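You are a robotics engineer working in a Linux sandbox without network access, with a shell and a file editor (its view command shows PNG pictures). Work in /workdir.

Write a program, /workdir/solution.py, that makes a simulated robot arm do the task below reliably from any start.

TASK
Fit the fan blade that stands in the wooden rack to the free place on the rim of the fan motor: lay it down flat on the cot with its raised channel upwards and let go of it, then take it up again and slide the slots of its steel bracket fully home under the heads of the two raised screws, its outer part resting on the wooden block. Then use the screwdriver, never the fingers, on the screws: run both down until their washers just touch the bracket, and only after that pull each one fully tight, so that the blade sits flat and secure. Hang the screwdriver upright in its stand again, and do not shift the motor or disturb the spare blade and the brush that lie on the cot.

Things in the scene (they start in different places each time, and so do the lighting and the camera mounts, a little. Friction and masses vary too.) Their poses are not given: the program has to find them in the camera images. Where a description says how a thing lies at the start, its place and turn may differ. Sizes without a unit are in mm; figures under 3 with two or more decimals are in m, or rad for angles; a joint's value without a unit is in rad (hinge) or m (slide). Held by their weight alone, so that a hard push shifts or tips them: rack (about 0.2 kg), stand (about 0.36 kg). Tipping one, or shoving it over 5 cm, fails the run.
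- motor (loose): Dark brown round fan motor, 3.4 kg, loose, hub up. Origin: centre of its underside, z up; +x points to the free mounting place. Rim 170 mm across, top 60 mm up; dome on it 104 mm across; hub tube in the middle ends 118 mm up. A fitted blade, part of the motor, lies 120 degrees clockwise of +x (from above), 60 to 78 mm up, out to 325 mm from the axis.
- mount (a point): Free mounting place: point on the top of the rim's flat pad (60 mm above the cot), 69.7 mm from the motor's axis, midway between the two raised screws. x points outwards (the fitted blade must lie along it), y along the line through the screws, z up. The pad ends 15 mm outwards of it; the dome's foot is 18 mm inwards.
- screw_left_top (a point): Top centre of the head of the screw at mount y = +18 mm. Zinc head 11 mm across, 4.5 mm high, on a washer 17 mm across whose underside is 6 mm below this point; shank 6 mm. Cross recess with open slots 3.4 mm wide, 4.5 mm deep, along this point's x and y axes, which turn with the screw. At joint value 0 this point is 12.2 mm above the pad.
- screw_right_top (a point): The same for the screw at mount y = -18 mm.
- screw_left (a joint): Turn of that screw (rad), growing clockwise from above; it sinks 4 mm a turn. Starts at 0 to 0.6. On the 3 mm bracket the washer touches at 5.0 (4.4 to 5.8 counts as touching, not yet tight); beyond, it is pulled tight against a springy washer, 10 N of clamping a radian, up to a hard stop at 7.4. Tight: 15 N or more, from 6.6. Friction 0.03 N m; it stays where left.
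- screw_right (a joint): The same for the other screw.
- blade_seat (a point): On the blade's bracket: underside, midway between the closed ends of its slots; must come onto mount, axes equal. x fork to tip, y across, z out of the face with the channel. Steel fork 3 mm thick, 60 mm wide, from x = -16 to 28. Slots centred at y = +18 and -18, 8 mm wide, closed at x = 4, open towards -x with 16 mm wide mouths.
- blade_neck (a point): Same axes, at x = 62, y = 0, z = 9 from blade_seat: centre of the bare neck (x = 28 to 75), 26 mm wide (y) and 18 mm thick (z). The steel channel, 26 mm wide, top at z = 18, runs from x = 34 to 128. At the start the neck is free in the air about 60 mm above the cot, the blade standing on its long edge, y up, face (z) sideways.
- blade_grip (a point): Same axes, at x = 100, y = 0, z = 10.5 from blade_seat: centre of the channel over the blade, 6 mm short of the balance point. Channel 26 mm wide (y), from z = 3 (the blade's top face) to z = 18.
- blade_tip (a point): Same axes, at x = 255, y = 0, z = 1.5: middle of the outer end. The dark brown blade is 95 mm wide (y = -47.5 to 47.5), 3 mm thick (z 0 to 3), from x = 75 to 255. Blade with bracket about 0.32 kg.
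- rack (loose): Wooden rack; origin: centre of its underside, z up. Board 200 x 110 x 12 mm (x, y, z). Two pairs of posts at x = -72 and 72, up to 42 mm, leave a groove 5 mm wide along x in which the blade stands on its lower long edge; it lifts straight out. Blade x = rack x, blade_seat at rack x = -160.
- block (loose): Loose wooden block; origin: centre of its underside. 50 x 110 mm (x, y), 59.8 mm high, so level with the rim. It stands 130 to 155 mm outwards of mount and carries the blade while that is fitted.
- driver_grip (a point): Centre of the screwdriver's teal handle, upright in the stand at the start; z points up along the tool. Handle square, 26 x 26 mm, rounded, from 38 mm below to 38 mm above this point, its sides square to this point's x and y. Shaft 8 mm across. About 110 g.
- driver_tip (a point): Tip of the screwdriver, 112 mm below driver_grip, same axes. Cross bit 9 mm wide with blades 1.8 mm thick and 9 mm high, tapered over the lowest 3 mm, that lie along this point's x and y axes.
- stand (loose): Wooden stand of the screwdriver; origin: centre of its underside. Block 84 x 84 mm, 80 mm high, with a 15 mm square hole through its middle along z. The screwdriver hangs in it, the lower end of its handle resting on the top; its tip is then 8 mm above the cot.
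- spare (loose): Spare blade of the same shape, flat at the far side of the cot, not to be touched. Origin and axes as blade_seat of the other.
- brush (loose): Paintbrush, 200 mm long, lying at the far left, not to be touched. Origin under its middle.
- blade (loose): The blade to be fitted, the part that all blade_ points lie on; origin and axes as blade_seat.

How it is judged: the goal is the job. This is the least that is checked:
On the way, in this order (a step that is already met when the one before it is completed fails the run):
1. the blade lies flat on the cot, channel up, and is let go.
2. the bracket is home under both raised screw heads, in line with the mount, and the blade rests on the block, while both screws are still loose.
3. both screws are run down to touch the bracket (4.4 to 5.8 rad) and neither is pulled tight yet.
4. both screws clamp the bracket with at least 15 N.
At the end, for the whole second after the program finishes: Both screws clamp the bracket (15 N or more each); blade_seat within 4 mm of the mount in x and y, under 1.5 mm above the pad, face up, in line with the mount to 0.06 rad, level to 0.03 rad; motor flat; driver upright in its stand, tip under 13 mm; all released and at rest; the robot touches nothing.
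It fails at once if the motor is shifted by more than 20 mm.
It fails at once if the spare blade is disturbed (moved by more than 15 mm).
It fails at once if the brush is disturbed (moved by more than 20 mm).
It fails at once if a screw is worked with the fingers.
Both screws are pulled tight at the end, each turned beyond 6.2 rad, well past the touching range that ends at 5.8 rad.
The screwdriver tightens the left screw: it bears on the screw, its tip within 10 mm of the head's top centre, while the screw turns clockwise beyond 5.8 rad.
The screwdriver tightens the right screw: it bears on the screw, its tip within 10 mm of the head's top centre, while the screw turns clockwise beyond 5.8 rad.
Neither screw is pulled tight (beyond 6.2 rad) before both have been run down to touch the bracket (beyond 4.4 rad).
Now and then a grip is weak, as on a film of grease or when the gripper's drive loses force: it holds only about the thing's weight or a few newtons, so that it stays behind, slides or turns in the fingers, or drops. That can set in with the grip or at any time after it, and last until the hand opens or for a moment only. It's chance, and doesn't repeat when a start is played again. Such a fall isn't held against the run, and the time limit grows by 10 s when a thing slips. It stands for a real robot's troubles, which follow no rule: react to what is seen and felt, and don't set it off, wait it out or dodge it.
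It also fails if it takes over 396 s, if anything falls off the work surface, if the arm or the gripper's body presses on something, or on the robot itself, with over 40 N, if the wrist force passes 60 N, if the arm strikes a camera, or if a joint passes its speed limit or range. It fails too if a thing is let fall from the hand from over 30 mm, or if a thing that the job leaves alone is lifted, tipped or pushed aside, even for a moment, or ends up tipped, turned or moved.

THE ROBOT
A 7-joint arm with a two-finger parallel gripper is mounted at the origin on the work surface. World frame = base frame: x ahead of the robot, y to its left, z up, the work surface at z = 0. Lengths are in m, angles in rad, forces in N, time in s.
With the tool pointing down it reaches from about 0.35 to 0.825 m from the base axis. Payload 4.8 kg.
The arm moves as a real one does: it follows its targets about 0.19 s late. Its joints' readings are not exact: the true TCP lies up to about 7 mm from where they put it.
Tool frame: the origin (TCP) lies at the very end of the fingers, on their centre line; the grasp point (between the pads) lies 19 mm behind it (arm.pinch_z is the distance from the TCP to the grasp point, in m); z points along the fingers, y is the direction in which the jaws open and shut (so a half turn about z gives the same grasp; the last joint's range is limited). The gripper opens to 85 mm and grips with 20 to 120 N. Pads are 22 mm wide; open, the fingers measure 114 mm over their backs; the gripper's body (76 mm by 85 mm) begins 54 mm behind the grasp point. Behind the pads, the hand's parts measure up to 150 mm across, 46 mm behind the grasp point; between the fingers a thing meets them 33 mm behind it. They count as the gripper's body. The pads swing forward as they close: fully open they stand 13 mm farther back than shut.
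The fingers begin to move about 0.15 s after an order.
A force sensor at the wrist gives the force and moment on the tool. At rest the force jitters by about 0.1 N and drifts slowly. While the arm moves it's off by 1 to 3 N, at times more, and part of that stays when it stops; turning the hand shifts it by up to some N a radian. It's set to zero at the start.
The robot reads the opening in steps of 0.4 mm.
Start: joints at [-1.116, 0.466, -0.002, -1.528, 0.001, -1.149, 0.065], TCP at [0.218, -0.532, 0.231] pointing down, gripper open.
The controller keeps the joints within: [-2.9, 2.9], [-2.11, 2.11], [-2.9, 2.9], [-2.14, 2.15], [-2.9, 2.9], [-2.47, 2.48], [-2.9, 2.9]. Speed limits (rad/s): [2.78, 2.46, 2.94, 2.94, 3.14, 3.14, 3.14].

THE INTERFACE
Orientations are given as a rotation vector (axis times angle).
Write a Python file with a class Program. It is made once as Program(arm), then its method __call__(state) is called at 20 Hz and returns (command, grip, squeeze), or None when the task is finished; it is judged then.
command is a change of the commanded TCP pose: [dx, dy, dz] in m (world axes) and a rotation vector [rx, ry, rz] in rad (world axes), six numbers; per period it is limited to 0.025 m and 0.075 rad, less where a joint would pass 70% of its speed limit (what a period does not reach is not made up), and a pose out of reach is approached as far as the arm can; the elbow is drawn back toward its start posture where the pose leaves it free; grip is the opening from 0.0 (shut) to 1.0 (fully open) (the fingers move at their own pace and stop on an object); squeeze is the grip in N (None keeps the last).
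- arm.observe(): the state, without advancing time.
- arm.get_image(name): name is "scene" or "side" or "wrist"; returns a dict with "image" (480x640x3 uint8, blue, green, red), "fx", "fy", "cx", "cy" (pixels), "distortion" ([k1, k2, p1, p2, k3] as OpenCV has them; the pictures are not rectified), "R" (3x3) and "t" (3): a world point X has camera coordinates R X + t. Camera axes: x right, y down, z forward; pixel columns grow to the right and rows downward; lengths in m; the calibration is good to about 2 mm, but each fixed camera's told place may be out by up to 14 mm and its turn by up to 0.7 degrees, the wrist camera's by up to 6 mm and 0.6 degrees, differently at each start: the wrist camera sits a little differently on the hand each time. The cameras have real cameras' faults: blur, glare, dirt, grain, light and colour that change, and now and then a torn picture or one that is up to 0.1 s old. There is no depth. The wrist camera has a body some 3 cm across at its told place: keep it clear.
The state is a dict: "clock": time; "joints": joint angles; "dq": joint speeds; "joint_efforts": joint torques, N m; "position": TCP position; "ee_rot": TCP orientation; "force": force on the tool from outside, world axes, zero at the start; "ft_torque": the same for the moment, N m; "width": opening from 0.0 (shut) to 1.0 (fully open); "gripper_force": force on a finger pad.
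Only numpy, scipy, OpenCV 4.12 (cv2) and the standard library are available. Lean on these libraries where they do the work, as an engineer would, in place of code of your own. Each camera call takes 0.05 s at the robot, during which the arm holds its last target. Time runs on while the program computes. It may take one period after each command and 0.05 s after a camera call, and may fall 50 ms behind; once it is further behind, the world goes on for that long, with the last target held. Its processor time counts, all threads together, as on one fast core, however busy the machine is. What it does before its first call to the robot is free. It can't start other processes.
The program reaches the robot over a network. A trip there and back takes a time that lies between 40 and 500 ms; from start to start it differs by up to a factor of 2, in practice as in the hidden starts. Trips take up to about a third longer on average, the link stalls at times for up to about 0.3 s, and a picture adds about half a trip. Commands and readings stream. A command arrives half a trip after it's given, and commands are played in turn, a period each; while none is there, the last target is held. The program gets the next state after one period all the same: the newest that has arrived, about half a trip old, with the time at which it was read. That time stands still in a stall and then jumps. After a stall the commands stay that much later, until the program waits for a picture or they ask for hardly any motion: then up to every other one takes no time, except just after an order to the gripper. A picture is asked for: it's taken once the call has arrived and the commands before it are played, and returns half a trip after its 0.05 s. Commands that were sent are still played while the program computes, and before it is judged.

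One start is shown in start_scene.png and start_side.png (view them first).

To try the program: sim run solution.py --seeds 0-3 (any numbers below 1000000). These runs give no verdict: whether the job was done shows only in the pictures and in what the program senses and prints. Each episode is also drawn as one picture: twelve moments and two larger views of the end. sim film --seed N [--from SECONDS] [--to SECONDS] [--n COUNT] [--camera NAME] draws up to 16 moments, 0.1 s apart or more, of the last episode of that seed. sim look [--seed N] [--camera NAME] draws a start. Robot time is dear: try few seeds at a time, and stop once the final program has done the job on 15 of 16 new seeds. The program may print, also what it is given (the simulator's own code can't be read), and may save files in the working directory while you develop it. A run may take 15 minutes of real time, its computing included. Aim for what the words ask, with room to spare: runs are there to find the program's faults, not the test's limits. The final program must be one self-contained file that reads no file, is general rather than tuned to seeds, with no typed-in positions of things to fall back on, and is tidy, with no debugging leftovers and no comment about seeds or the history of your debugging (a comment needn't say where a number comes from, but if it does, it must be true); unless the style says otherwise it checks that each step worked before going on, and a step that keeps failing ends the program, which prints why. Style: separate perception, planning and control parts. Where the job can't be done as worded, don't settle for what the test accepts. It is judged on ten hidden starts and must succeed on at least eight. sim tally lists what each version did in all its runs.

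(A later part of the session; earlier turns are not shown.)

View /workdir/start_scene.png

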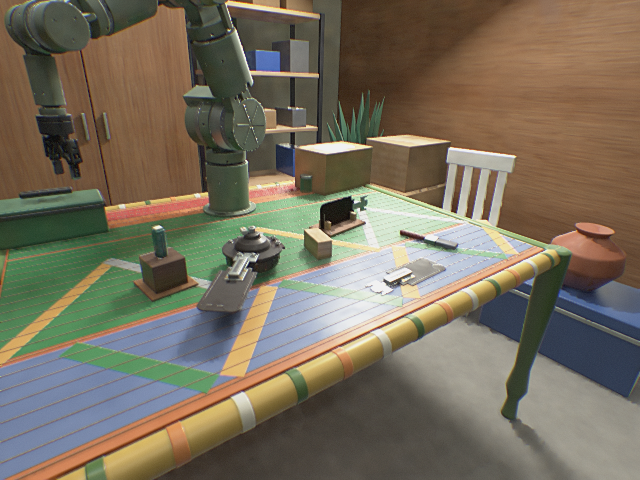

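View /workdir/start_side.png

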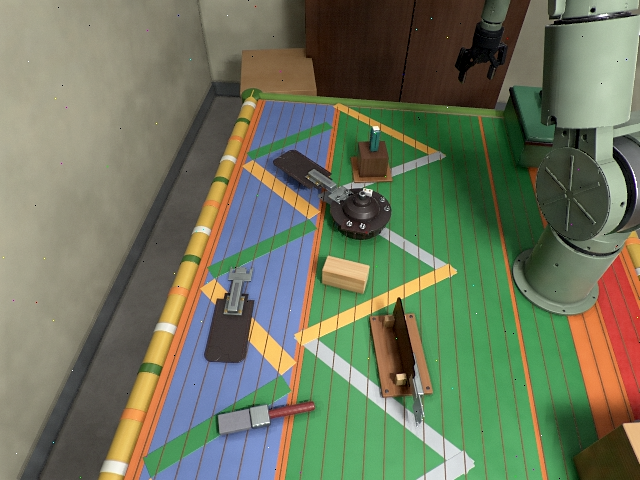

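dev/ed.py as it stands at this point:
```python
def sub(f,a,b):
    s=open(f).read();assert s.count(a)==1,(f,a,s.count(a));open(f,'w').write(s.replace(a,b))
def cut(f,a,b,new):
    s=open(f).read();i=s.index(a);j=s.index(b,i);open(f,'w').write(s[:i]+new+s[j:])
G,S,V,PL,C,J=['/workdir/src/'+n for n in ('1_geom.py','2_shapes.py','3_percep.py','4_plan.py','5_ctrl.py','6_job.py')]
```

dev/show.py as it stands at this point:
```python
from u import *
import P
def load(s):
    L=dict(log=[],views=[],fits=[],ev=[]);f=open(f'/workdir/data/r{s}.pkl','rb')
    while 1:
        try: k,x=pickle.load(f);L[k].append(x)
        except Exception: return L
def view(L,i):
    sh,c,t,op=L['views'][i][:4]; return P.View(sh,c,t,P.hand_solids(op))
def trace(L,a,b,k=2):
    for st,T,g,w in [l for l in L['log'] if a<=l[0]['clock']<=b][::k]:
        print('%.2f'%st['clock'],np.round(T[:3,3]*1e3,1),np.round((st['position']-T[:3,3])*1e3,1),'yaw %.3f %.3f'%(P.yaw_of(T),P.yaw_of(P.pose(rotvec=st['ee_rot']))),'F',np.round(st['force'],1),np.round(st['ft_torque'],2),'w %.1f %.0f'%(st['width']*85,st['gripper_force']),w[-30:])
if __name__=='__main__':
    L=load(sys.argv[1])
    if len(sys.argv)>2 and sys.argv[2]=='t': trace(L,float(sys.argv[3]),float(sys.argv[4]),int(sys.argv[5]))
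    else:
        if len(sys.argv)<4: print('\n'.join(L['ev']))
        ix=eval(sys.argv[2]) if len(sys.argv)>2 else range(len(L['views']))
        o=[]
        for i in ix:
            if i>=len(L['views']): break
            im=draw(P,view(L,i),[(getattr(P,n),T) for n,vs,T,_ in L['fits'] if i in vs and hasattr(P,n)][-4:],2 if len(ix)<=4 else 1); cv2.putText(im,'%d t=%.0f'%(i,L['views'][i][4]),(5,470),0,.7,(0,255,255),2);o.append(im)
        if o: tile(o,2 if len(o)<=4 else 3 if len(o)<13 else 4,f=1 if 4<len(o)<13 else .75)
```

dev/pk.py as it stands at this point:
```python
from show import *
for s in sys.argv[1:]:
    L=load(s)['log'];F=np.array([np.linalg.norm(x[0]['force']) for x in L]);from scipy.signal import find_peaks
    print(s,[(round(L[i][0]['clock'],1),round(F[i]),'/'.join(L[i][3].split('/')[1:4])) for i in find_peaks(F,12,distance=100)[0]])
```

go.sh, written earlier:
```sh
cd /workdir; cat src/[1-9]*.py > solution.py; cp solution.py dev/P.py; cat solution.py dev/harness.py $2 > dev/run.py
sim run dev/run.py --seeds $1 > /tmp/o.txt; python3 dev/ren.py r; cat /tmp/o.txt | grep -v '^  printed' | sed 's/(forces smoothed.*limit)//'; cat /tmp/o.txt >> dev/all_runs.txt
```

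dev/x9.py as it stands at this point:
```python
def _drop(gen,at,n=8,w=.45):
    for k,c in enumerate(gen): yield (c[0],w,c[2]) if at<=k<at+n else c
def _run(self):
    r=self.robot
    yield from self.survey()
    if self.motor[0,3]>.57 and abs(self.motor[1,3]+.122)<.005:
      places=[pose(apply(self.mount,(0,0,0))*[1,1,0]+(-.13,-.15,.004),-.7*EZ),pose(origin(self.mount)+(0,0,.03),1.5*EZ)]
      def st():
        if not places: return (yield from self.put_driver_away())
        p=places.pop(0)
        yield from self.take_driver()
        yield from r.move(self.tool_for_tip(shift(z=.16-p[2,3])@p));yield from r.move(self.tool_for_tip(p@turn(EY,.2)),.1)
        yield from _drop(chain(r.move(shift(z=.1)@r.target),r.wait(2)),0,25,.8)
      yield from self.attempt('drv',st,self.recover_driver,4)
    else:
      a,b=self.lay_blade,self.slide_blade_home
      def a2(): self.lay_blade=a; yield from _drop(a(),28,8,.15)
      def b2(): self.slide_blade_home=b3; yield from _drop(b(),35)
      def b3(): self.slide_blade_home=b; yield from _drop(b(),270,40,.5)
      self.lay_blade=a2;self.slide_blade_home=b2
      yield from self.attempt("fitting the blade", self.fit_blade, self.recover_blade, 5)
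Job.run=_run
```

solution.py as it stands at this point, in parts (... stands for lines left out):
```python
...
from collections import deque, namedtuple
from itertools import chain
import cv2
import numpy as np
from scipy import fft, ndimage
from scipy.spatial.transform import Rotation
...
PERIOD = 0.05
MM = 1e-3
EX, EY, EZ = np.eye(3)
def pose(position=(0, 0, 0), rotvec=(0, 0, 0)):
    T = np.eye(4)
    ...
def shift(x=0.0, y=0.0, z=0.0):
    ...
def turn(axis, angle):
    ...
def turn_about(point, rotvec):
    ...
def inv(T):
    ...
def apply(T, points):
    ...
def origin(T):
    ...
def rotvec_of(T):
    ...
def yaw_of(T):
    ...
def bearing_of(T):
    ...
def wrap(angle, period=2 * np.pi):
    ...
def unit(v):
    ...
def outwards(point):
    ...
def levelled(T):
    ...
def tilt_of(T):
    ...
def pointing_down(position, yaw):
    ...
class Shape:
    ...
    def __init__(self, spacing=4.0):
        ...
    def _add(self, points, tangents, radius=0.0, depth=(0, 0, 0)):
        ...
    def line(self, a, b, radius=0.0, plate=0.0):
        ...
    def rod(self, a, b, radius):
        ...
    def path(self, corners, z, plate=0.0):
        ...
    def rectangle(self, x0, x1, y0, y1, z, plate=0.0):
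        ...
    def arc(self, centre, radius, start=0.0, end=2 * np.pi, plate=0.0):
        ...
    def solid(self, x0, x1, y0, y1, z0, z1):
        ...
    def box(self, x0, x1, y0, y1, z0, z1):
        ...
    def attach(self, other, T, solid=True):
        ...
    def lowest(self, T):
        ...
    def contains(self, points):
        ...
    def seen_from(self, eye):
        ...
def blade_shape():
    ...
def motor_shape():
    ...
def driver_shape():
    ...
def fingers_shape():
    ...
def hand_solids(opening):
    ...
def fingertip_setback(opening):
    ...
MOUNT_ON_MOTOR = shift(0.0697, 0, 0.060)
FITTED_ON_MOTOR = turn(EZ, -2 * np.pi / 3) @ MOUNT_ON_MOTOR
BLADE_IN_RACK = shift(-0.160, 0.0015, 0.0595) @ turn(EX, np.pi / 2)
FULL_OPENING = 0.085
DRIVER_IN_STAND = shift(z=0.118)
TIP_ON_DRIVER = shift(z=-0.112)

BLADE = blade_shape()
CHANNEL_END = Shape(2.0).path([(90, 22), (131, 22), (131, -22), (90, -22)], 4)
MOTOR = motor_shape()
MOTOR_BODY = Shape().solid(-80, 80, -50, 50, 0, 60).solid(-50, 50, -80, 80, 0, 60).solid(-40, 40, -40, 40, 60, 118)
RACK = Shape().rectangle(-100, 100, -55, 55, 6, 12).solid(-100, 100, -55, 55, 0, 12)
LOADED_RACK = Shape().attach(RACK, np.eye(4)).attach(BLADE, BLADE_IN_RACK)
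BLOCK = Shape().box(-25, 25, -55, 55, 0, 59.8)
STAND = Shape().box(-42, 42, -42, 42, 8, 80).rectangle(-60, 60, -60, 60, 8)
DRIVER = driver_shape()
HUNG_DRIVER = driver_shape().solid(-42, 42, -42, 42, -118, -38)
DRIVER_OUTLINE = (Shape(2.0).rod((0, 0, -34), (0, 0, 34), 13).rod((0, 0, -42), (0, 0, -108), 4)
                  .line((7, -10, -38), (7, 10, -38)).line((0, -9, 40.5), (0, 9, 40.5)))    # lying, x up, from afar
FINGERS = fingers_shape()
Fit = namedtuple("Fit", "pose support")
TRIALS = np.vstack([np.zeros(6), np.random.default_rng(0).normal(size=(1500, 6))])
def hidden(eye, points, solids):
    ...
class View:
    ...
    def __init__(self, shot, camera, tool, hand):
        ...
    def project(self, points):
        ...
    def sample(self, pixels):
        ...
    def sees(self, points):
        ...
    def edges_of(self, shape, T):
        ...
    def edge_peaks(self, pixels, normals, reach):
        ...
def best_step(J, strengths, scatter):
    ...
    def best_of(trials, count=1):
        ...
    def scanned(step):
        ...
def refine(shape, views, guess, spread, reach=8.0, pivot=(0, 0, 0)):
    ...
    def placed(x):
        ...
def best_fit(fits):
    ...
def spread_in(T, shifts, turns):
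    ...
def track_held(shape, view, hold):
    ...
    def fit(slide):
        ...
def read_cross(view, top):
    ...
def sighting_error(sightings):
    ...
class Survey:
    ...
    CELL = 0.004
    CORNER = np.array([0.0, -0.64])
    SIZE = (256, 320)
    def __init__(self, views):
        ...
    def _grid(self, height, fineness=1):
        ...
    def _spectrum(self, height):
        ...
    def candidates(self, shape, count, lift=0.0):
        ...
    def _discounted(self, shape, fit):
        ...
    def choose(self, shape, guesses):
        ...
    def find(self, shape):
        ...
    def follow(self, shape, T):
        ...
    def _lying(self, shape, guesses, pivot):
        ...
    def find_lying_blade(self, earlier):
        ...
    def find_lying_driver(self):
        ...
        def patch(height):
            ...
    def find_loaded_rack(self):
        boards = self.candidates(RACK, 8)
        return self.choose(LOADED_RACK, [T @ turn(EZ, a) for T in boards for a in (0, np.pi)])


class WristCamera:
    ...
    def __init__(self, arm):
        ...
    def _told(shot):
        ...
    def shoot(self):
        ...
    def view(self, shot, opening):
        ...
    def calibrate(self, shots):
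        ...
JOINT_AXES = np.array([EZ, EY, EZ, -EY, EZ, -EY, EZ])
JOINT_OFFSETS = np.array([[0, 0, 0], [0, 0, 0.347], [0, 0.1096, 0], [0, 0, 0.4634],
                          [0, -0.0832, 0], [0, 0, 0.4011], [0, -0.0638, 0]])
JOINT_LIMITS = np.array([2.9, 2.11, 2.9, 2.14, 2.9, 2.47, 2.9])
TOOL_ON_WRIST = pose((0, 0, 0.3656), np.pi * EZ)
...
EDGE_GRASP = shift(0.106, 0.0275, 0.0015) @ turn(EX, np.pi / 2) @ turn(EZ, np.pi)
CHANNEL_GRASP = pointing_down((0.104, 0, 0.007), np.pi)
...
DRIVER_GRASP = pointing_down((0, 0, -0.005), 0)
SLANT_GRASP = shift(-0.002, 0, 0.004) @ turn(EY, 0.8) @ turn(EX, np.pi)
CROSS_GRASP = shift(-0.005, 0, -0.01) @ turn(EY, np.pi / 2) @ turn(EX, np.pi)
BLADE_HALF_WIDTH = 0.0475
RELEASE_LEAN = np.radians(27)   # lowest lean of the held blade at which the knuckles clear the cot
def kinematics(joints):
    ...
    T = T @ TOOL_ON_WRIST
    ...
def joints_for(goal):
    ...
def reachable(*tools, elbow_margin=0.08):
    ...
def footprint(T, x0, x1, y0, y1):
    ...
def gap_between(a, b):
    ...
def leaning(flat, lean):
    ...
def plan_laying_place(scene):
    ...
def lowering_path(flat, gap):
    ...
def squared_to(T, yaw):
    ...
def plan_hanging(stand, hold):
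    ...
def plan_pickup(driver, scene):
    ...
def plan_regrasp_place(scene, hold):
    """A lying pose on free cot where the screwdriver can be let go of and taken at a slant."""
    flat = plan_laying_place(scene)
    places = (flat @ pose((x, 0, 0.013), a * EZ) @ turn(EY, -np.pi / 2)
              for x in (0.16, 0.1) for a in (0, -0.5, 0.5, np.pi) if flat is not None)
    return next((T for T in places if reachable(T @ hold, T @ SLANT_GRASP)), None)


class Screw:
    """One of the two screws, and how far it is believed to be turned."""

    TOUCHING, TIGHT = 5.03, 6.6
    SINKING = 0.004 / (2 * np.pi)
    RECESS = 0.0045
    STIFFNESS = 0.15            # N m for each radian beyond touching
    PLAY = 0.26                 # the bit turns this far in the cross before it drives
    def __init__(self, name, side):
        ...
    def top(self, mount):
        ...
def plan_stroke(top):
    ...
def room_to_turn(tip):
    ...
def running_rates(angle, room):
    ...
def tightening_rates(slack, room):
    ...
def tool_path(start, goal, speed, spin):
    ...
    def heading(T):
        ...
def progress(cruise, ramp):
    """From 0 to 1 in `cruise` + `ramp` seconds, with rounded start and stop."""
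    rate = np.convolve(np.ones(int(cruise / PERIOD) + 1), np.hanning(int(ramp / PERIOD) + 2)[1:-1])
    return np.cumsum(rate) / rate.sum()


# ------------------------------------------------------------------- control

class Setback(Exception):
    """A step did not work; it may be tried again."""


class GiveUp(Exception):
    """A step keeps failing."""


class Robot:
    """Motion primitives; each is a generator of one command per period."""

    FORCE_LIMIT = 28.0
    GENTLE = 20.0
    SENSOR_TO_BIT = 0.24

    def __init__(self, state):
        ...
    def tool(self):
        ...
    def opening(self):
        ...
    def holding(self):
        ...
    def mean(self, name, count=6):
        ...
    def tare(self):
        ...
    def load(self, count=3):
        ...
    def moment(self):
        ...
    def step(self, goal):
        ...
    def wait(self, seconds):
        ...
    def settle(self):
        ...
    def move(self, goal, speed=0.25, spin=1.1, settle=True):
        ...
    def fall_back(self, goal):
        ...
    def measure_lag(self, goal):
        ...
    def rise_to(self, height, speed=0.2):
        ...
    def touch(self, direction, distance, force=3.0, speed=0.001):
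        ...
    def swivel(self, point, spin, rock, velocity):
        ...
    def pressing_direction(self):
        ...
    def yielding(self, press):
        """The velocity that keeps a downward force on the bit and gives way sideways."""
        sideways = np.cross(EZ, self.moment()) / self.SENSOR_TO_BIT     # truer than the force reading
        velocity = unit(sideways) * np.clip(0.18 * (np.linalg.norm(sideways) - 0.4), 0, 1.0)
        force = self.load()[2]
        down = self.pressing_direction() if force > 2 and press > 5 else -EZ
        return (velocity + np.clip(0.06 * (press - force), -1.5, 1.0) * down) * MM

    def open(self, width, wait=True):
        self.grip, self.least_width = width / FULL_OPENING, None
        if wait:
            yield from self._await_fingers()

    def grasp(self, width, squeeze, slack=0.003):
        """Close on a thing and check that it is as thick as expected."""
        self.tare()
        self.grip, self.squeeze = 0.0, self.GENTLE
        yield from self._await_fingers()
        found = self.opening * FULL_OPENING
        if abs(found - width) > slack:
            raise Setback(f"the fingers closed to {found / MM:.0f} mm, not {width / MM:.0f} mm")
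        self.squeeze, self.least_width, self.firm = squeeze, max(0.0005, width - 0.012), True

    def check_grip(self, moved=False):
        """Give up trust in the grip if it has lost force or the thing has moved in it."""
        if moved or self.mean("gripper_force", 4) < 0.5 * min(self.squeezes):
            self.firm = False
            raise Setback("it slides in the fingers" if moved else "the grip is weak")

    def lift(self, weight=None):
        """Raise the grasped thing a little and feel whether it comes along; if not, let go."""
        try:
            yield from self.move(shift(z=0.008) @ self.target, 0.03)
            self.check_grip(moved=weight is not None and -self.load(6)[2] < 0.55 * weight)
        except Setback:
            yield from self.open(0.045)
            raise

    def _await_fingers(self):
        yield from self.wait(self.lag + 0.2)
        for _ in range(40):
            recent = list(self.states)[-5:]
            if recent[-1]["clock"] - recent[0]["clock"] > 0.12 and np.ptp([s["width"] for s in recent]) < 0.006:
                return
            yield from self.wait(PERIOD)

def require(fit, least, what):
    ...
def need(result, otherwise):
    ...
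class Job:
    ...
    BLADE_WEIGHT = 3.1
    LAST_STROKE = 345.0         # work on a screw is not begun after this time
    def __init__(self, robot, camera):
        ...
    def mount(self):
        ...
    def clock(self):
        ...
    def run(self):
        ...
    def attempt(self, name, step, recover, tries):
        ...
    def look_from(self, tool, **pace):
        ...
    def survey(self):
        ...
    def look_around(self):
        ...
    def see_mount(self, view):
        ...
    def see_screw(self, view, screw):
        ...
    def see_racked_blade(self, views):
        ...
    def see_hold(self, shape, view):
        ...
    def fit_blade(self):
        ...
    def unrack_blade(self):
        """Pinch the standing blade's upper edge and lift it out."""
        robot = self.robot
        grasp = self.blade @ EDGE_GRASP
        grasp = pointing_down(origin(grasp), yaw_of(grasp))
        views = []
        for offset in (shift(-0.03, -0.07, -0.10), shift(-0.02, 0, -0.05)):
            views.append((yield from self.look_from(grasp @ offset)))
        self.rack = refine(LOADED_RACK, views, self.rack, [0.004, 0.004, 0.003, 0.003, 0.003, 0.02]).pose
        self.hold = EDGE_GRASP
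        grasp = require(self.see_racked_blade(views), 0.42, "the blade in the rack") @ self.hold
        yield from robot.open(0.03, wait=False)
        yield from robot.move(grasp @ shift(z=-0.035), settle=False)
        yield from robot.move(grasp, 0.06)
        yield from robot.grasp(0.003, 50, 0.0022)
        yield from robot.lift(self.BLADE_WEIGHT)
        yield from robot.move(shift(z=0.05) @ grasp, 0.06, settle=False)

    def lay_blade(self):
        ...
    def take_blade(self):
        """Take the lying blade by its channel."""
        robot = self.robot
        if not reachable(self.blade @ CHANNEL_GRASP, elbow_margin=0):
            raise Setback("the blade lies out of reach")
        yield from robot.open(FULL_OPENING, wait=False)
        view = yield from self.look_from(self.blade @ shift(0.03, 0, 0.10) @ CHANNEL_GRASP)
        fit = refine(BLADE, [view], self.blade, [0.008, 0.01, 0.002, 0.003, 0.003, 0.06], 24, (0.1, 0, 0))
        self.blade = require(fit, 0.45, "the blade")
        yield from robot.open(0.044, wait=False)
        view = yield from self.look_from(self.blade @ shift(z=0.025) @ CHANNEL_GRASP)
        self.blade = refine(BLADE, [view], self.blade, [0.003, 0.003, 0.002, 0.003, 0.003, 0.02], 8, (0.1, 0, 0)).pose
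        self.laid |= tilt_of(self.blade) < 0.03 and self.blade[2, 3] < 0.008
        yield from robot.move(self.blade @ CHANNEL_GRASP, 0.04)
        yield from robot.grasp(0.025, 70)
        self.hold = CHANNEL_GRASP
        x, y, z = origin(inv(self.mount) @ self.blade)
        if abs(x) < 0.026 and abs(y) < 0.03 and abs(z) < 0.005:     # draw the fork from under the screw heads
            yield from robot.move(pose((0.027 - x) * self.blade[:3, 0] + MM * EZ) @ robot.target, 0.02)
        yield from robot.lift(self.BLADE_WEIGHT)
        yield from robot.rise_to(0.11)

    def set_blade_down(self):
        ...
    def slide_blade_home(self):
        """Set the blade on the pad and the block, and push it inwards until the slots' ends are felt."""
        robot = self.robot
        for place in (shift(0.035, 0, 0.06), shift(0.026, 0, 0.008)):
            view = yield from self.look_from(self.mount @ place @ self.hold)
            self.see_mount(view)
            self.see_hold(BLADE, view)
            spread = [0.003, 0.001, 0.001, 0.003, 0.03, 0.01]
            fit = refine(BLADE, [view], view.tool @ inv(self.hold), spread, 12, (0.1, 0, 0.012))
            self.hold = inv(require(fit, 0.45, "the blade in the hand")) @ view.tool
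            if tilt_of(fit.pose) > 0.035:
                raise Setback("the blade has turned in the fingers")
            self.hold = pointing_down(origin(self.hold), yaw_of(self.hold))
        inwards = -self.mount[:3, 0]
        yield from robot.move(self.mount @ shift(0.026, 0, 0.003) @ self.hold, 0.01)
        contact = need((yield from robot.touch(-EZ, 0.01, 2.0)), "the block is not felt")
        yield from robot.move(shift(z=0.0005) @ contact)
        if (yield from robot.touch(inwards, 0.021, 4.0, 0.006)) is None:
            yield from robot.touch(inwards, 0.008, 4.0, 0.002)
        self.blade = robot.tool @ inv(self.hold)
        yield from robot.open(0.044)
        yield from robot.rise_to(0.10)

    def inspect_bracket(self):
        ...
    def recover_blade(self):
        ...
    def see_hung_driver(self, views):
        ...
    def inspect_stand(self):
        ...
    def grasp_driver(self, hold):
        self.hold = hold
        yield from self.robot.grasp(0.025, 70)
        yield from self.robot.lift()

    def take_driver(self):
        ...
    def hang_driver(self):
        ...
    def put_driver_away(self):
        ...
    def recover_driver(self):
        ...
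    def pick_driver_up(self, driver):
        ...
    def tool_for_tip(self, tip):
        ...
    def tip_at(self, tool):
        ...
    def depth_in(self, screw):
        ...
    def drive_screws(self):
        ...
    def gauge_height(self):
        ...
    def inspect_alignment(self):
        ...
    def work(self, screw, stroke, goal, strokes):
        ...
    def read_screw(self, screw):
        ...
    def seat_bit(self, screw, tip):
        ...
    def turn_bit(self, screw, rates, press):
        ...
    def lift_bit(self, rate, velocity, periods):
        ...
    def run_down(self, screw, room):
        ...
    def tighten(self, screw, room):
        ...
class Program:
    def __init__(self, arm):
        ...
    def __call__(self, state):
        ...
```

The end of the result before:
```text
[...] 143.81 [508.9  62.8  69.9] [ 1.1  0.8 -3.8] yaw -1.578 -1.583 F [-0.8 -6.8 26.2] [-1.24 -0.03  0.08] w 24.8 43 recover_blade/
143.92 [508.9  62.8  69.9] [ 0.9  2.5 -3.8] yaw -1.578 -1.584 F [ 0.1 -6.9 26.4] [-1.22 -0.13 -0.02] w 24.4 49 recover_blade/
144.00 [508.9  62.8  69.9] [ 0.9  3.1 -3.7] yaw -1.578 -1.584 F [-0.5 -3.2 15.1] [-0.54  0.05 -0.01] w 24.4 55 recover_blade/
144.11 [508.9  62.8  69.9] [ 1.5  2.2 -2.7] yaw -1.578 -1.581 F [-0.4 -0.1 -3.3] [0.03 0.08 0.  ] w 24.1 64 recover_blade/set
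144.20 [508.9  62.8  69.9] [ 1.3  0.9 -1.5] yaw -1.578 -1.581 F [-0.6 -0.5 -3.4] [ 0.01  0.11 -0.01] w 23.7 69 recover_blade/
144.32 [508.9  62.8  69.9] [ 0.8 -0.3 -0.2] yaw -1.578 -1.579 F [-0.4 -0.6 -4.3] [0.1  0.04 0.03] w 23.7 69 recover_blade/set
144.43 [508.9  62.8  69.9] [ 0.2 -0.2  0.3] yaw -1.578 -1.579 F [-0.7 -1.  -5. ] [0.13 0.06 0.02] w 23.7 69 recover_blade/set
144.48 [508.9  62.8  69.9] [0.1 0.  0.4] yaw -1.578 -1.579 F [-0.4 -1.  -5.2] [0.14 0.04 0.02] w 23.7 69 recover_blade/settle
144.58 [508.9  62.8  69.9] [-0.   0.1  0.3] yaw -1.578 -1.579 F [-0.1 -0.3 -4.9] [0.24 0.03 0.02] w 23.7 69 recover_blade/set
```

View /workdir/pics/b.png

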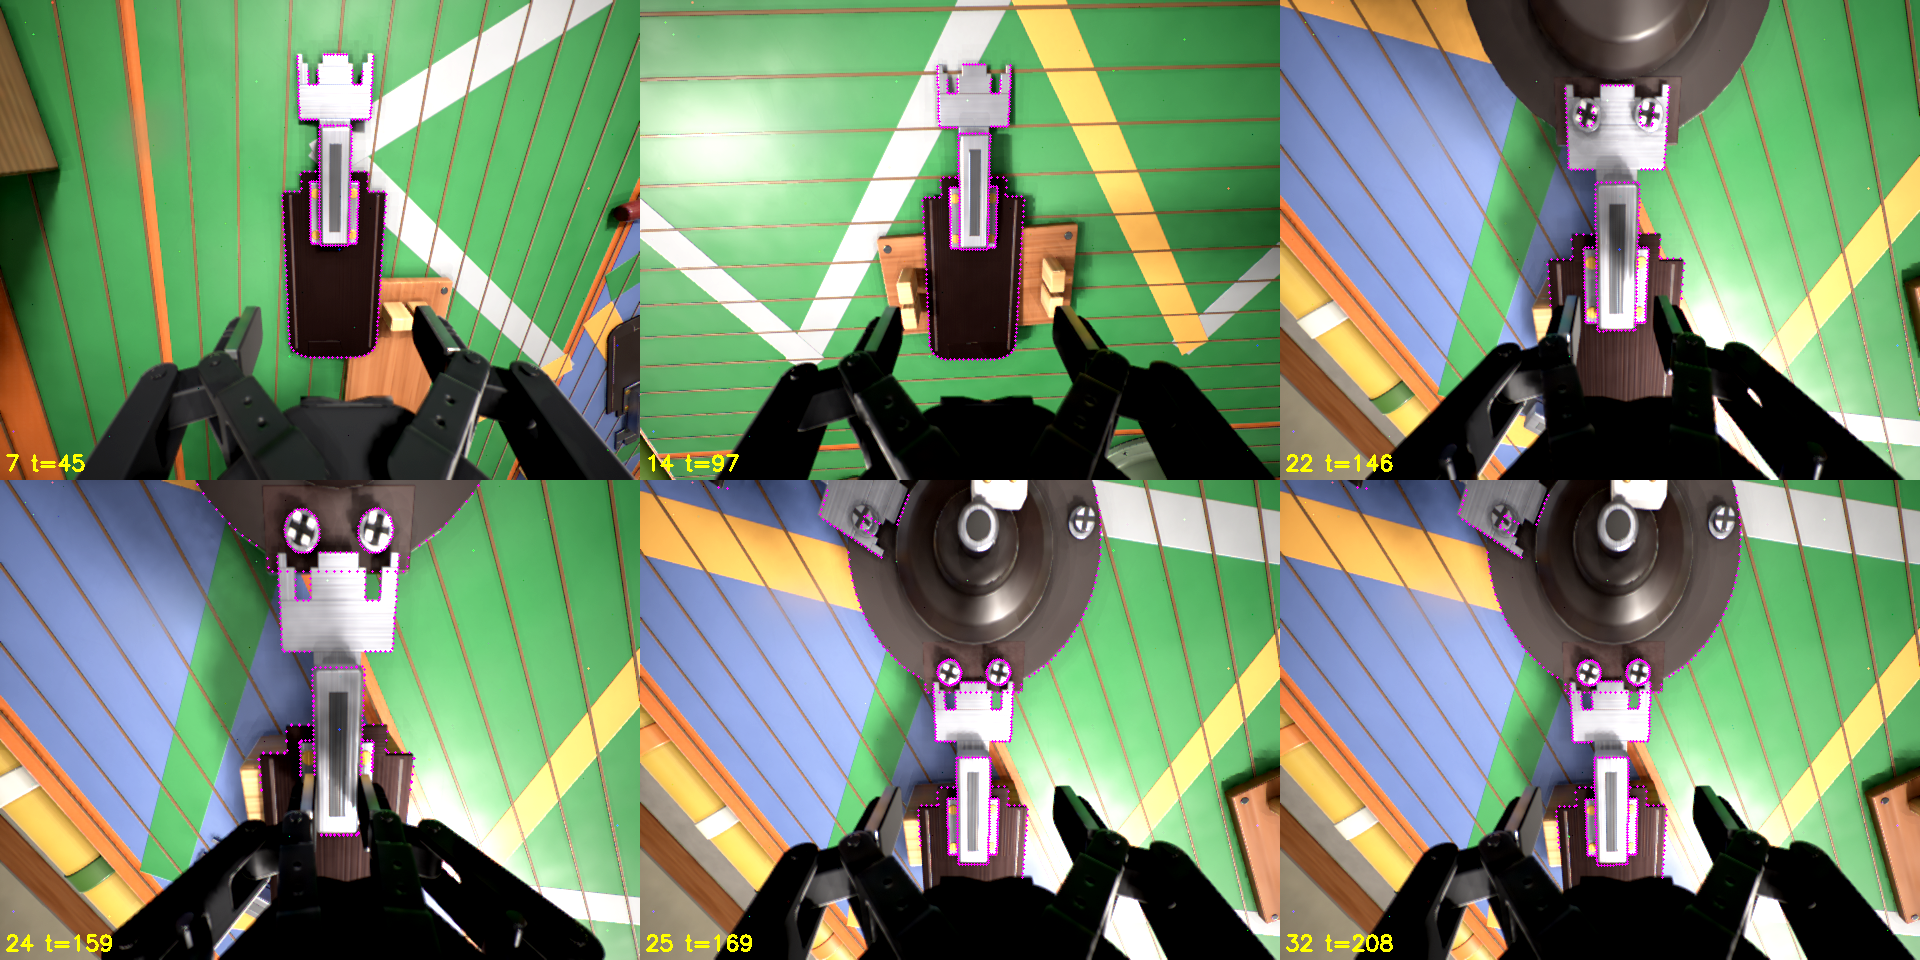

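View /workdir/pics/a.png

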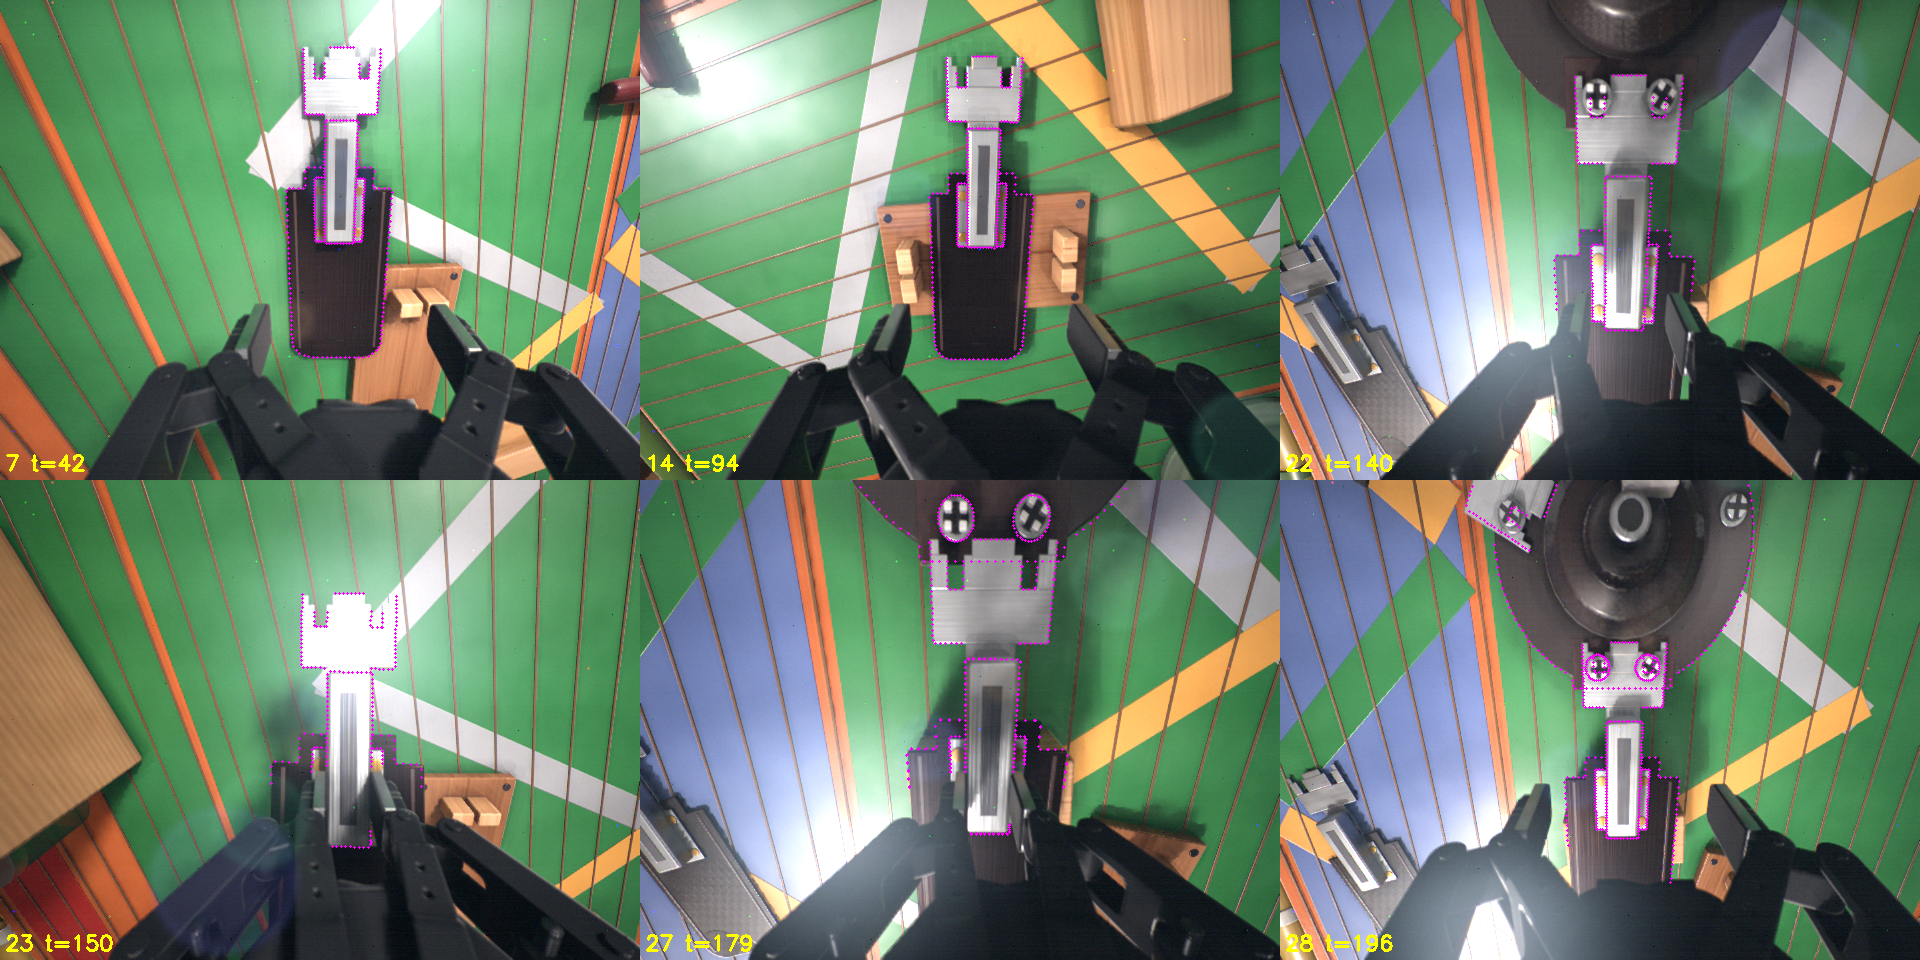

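```bash
cd /workdir && python3 - <<'E'
import sys;sys.path.insert(0,'dev')
from ed import *
s=open(C).read();i=s.index("    def open(self");open(C,'w').write(s[:i]+'''    def open(self, width, wait=True):
        self.grip, self.squeeze, self.least_width = width / FULL_OPENING, self.GENTLE, None
        if wait:
            yield from self.wait(self.lag + 0.4)

    def pick(self, width, squeeze, weight=None, away=0.008 * EZ):
        """Close gently on a thing and take it off its support at once, before the arm can bear down on it.

        Then squeeze, and let go again unless its thickness, the grip and its weight are as expected.
        """
        self.tare()
        self.grip = 0.0
        yield from self.wait(0.25 + (self.opening * FULL_OPENING - width) / self.CLOSING_SPEED)
        try:
            yield from self.move(pose(away) @ self.target, 0.03, settle=False)
            self.squeeze = squeeze
            yield from self.settle()
            found = self.opening * FULL_OPENING
            if not max(0.0005, width - 0.004) < found < width + 0.002:
                raise Setback(f"the fingers closed to {found / MM:.0f} mm, not {width / MM:.0f} mm")
            self.check_grip(moved=weight is not None and -self.load(6)[2] < 0.55 * weight)
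        except Setback:
            yield from self.open(0.045)
            raise
        self.least_width, self.firm = max(0.0005, width - 0.012), True

    def check_grip(self, moved=False):
        """Give up trust in the grip if it has lost force or the thing has moved in it."""
        if moved or self.mean("gripper_force", 4) < 0.5 * min(self.squeezes):
            self.firm = False
            raise Setback("it slides in the fingers" if moved else "the grip is weak")

''')
sub(C,"    GENTLE = 20.0\n","    GENTLE = 20.0\n    CLOSING_SPEED = 0.11\n")
sub(J,'''robot.grasp(0.003, 50, 0.0022)
        yield from robot.lift(self.BLADE_WEIGHT)''','''robot.pick(0.003, 50, self.BLADE_WEIGHT)''')
cut(J,"        yield from robot.grasp(0.025, 70)\n        self.hold = CHANNEL_GRASP","        yield from robot.rise_to(0.11)",'''        self.hold, away = CHANNEL_GRASP, 0.008 * EZ
        x, y, z = origin(inv(self.mount) @ self.blade)
        if abs(x) < 0.02 and abs(y) < 0.03 and abs(z) < 0.005:      # the fork is under the screw heads
            away = (0.027 - x) * self.blade[:3, 0] + 0.005 * EZ
        yield from robot.pick(0.026, 70, self.BLADE_WEIGHT, away)
''')
sub(J,'''self.robot.grasp(0.025, 70)
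        yield from self.robot.lift()''','''self.robot.pick(0.026, 70)''')
cut(J,"        yield from robot.move(self.mount @ shift(0.026, 0, 0.003)","        self.blade = robot.tool",'''        yield from robot.move(self.mount @ shift(0.026, 0, 0.0045) @ self.hold, 0.01)
        contact = need((yield from robot.touch(-EZ, 0.01, 2.0)), "the block is not felt")
        # The arm dips as it sets off, so it starts well clear and glides down to just above the pad.
        yield from robot.move(shift(z=0.0035) @ contact)
        for u in np.linspace(0, 1, 31):
            yield from robot.step(pose(0.009 * u * inwards + (0.0035 - 0.0029 * u) * EZ) @ contact)
        if (yield from robot.touch(inwards, 0.012, 4.0, 0.006)) is None:
            yield from robot.touch(inwards, 0.008, 4.0, 0.002)
''')
cut(PL,"    places = (flat @ pose((x","class Screw",'''    places = (flat @ pose((x, 0, 0.013), a * EZ) @ shift(-0.035) @ turn(EY, -np.pi / 2)
              for x in (0.14, 0.08) for a in (0, 0.5, -0.5, 1.0, 2.2, 2.7) if flat is not None)
    return next((T for T in places if reachable(T @ hold) and plan_pickup(T, scene) is SLANT_GRASP), None)


''')
E
cat src/[1-9]*.py > dev/P.py; cd dev; python3 - <<'E'
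from show import *
import types
for s in 'i8 i9 i10 g6 g7 f4 f5 e1 e2 c0 b3'.split():
    L=load(s);F={n:T for n,v,T,_ in L['fits'][:4]};sc=types.SimpleNamespace(motor=F['MOTOR'],stand=F['STAND'],block=F['BLOCK'],rack=F['LOADED_RACK'],mount=F['MOTOR']@P.MOUNT_ON_MOTOR)
    print(s,[None if T is None else (T[:2,3],T[:2,2]) for T in (P.plan_regrasp_place(sc,h) for h in (P.CROSS_GRASP,P.CROSS_GRASP@P.turn(P.EZ,np.pi)))],P.plan_hanging(sc.stand,P.SLANT_GRASP) is not None)
E
cat > x9.py <<'E'
def _drop(gen,at,n=8,w=.45):
    for k,c in enumerate(gen): yield (c[0],w,c[2]) if at<=k<at+n else c
def _run(self):
    r=self.robot
    yield from self.survey()
    if self.motor[0,3]>.57 and abs(self.motor[1,3]+.122)<.005:
      places=[pose(origin(self.mount)+(0,0,.03),1.5*EZ)]
      def st():
        if not places: return (yield from self.put_driver_away())
        yield from self.take_driver()
        p=places.pop(0)
        yield from r.move(self.tool_for_tip(shift(z=.16-p[2,3])@p));yield from r.move(self.tool_for_tip(p@turn(EY,.2)),.1)
        yield from _drop(chain(r.move(shift(z=.1)@r.target),r.wait(2)),0,25,.8)
      yield from self.attempt('drv',st,self.recover_driver,3)
    else:
      t=r.touch
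      def t2(d,dist,*a):
          if dist==.008: r.touch=t;return None
          return (yield from t(d,dist,*a))
      r.touch=t2
      yield from self.attempt("fitting the blade", self.fit_blade, self.recover_blade, 3)
Job.run=_run
E
cd ..; bash dev/go.sh 8-10 dev/x9.py; cd dev; for s in 8 9 10; do python3 show.py $s 'range(0)' | grep -E 'touch|lying|held|inspect|hung'| cut -c1-150; done; python3 pk.py 8 9 10
```

```text
i8 [(array([0.1814, 0.4727]), array([-0.8587,  0.5124])), (array([0.1814, 0.4727]), array([-0.8587,  0.5124]))] True
i9 [(array([0.2321, 0.4373]), array([-0.7106,  0.7036])), (array([0.2321, 0.4373]), array([-0.7106,  0.7036]))] True
i10 [(array([0.1953, 0.4938]), array([-0.5272,  0.8498])), (array([0.1953, 0.4938]), array([-0.5272,  0.8498]))] True
g6 [(array([0.2553, 0.4453]), array([-0.5787,  0.8156])), (array([0.2553, 0.4453]), array([-0.5787,  0.8156]))] True
g7 [(array([0.2197, 0.479 ]), array([-0.6165,  0.7874])), (array([0.2197, 0.479 ]), array([-0.6165,  0.7874]))] True
f4 [(array([0.2865, 0.3874]), array([-0.5903,  0.8072])), (array([0.2865, 0.3874]), array([-0.5903,  0.8072]))] True
f5 [(array([0.2737, 0.478 ]), array([-0.3827,  0.9239])), (array([0.2737, 0.478 ]), array([-0.3827,  0.9239]))] True
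e1 [(array([0.3028, 0.4309]), array([-0.3628,  0.9318])), (array([0.3028, 0.4309]), array([-0.3628,  0.9318]))] True
e2 [(array([0.2641, 0.4591]), array([-0.5067,  0.8621])), (array([0.2641, 0.4591]), array([-0.5067,  0.8621]))] True
c0 [(array([0.218 , 0.4455]), array([-0.8243,  0.5662])), (array([0.218 , 0.4455]), array([-0.8243,  0.5662]))] True
b3 [(array([0.251 , 0.4393]), array([-0.7506,  0.6607])), (array([0.251 , 0.4393]), array([-0.7506,  0.6607]))] True
seed 8: ran (73.99 s, 4.26 s of it while the program computed)
  peaks : {'wrist_N': 2.88, 'joint_speed': 0.3}
    /workdir/data/tmp_518321453468.pkl
    43 s, drv: it slipped out of the fingers
    57 s, drv: the fallen screwdriver is not seen
    71 s, drv: the screwdriver lies where it cannot be taken
    Stopped at 71 s: drv failed 3 times
    lag 0.85
seed 9: ran (152.28 s, 8.2 s of it while the program computed)
  peaks : {'wrist_N': 28.96, 'joint_speed': 0.37}
    /workdir/data/tmp_518123339853.pkl
    74 s, fitting the blade: the bracket is not home
    114 s, fitting the blade: the bracket is not home
    150 s, fitting the blade: the bracket is not home
    Stopped at 150 s: fitting the blade failed 3 times
    lag 0.57
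seed 10: ran (123.16 s, 7.58 s of it while the program computed)
  peaks : {'wrist_N': 13.37, 'joint_speed': 0.35}
    /workdir/data/tmp_518455197853.pkl
    28 s, fitting the blade: it slipped out of the fingers
    50 s, fitting the blade: it slipped out of the fingers
    121 s, fitting the blade: the bracket is not home
    Stopped at 121 s: fitting the blade failed 3 times
    lag 0.73
seed 8 drawn, picture: /workdir/pics/film_54_8.png
seed 9 drawn, picture: /workdir/pics/film_54_9.png
seed 10 drawn, picture: /workdir/pics/film_54_10.png
3 run
22.8 inspect_stand fit STAND v[3, 4] sup 0.85 d [-1.09 -0.39 -1.74] [-1.42  1.9  -2.6 ] at [ 448.37 -326.78   -1.95]
22.8 see_hung_driver fit HUNG_DRIVER v[3, 4] sup 0.75 d [0.1  0.06 0.49] [ 0.38 -1.87  4.17] at [ 448.91 -327.62  118.17]
50.5 see_hung_driver fit HUNG_DRIVER v[5, 6] sup 0.30 d [ 0.21 -0.19 -0.15] [ 0.13  0.15 -0.84] at [ 449.89 -330.44  118.32]
50.5 find_lying_driver DRIVER 0.60 [616.27  49.2   27.17] yaw 1.648 tilt 1.66
56.7 find_lying_driver none
64.4 see_hung_driver fit HUNG_DRIVER v[9, 10] sup 0.42 d [-0.34 -0.08 -0.07] [ 0.04 -0.02  2.08] at [ 445.62 -323.35  118.9 ]
64.4 find_lying_driver DRIVER 0.65 [623.59  47.37  57.05] yaw -1.739 tilt 1.47
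71.2 find_lying_driver DRIVER 0.63 [624.41  47.55  77.9 ] yaw -1.815 tilt 1.29
29.1 held BLADE v5 sup 0.65  [-0.26  0.02  0.32] [ 0.35  3.09 -0.37] tip [106.6  113.18  27.44]
35.5 touch (array([281.34, 442.97,  35.27]), np.float64(7.1))
56.3 held BLADE v8 sup 0.69  [-0.68 -0.39 -0.08] [-0.06  1.77  2.25] tip [104.88  -0.39 119.08]
58.6 held BLADE v9 sup 0.69  [-0.05 -0.    0.33] [ 0.17  2.63 -0.02] tip [105.06  -0.34 119.29]
65.7 touch (array([508.77,  84.84,  67.32]), np.float64(3.9))
70.9 touch None
74.3 inspect_bracket fit BLADE v[10] sup 0.65 d [-0.08 -0.72  0.05] [ 0.06 -0.14 -0.85] at [508.82 -41.22  59.51]
82.8 find_lying_blade BLADE 0.74 [511.25 -40.23  60.82] yaw 1.568 tilt 0.06
99.1 held BLADE v15 sup 0.51  [0.7  0.61 0.25] [ 0.56  0.71 -4.68] tip [103.38   0.68 118.75]
101.5 held BLADE v16 sup 0.58  [-0.17  0.04  0.75] [0.1  5.64 0.23] tip [103.91   0.66 118.96]
107.0 touch (array([510.65,  83.31,  68.18]), np.float64(2.4))
110.3 touch (array([510.59,  76.44,  68.78]), np.float64(2.1))
113.8 inspect_bracket fit BLADE v[17] sup 0.62 d [-1.37 -0.46  0.11] [-0.19  1.   -3.18] at [510.79 -28.47  63.35]
122.3 find_lying_blade BLADE 0.77 [513.2  -28.07  67.3 ] yaw 1.565 tilt 0.07
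137.1 held BLADE v22 sup 0.57  [ 0.62  0.31 -0.38] [ 0.48 -3.02 -1.83] tip [103.04   0.36 119.38]
139.4 held BLADE v23 sup 0.56  [ 0.03 -0.03 -0.27] [ 0.14 -1.37  0.46] tip [103.13   0.3  119.3 ]
143.7 touch (array([513.85,  81.51,  69.14]), np.float64(1.1))
146.8 touch (array([513.68,  74.44,  69.74]), np.float64(1.9))
150.4 inspect_bracket fit BLADE v[24] sup 0.67 d [-1.36  0.09 -0.65] [-0.05  0.86 -1.77] at [513.77 -30.49  65.07]
35.5 find_lying_blade BLADE 0.42 [368.4  345.79  63.88] yaw -1.559 tilt 0.21
57.9 find_lying_blade BLADE 0.42 [208.79  13.47  85.69] yaw 1.577 tilt 0.20
75.8 held BLADE v13 sup 0.76  [-0.31  0.17 -0.15] [-0.59 -2.02 -1.49] tip [106.08 113.65  27.4 ]
82.4 touch (array([230.92, 438.69,  34.96]), np.float64(7.4))
104.3 held BLADE v16 sup 0.72  [-0.78 -0.25 -0.39] [-0.02  0.15  1.57] tip [104.79  -0.25 119.39]
106.7 held BLADE v17 sup 0.74  [-0.01 -0.02 -0.07] [0.05 0.32 0.19] tip [104.94  -0.24 119.7 ]
112.0 touch (array([674.35,  45.84,  67.41]), np.float64(1.5))
117.4 touch None
121.0 inspect_bracket fit BLADE v[18] sup 0.65 d [ 0.01 -0.54 -0.73] [ 0.12  0.43 -0.47] at [618.6  -67.15  60.17]
8 []
9 [(95.2, 29, 'fit_blade/take_blade/pick'), (134.0, 17, 'fit_blade/take_blade/pick')]
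10 [(96.9, 15, 'fit_blade/take_blade/pick')]
```

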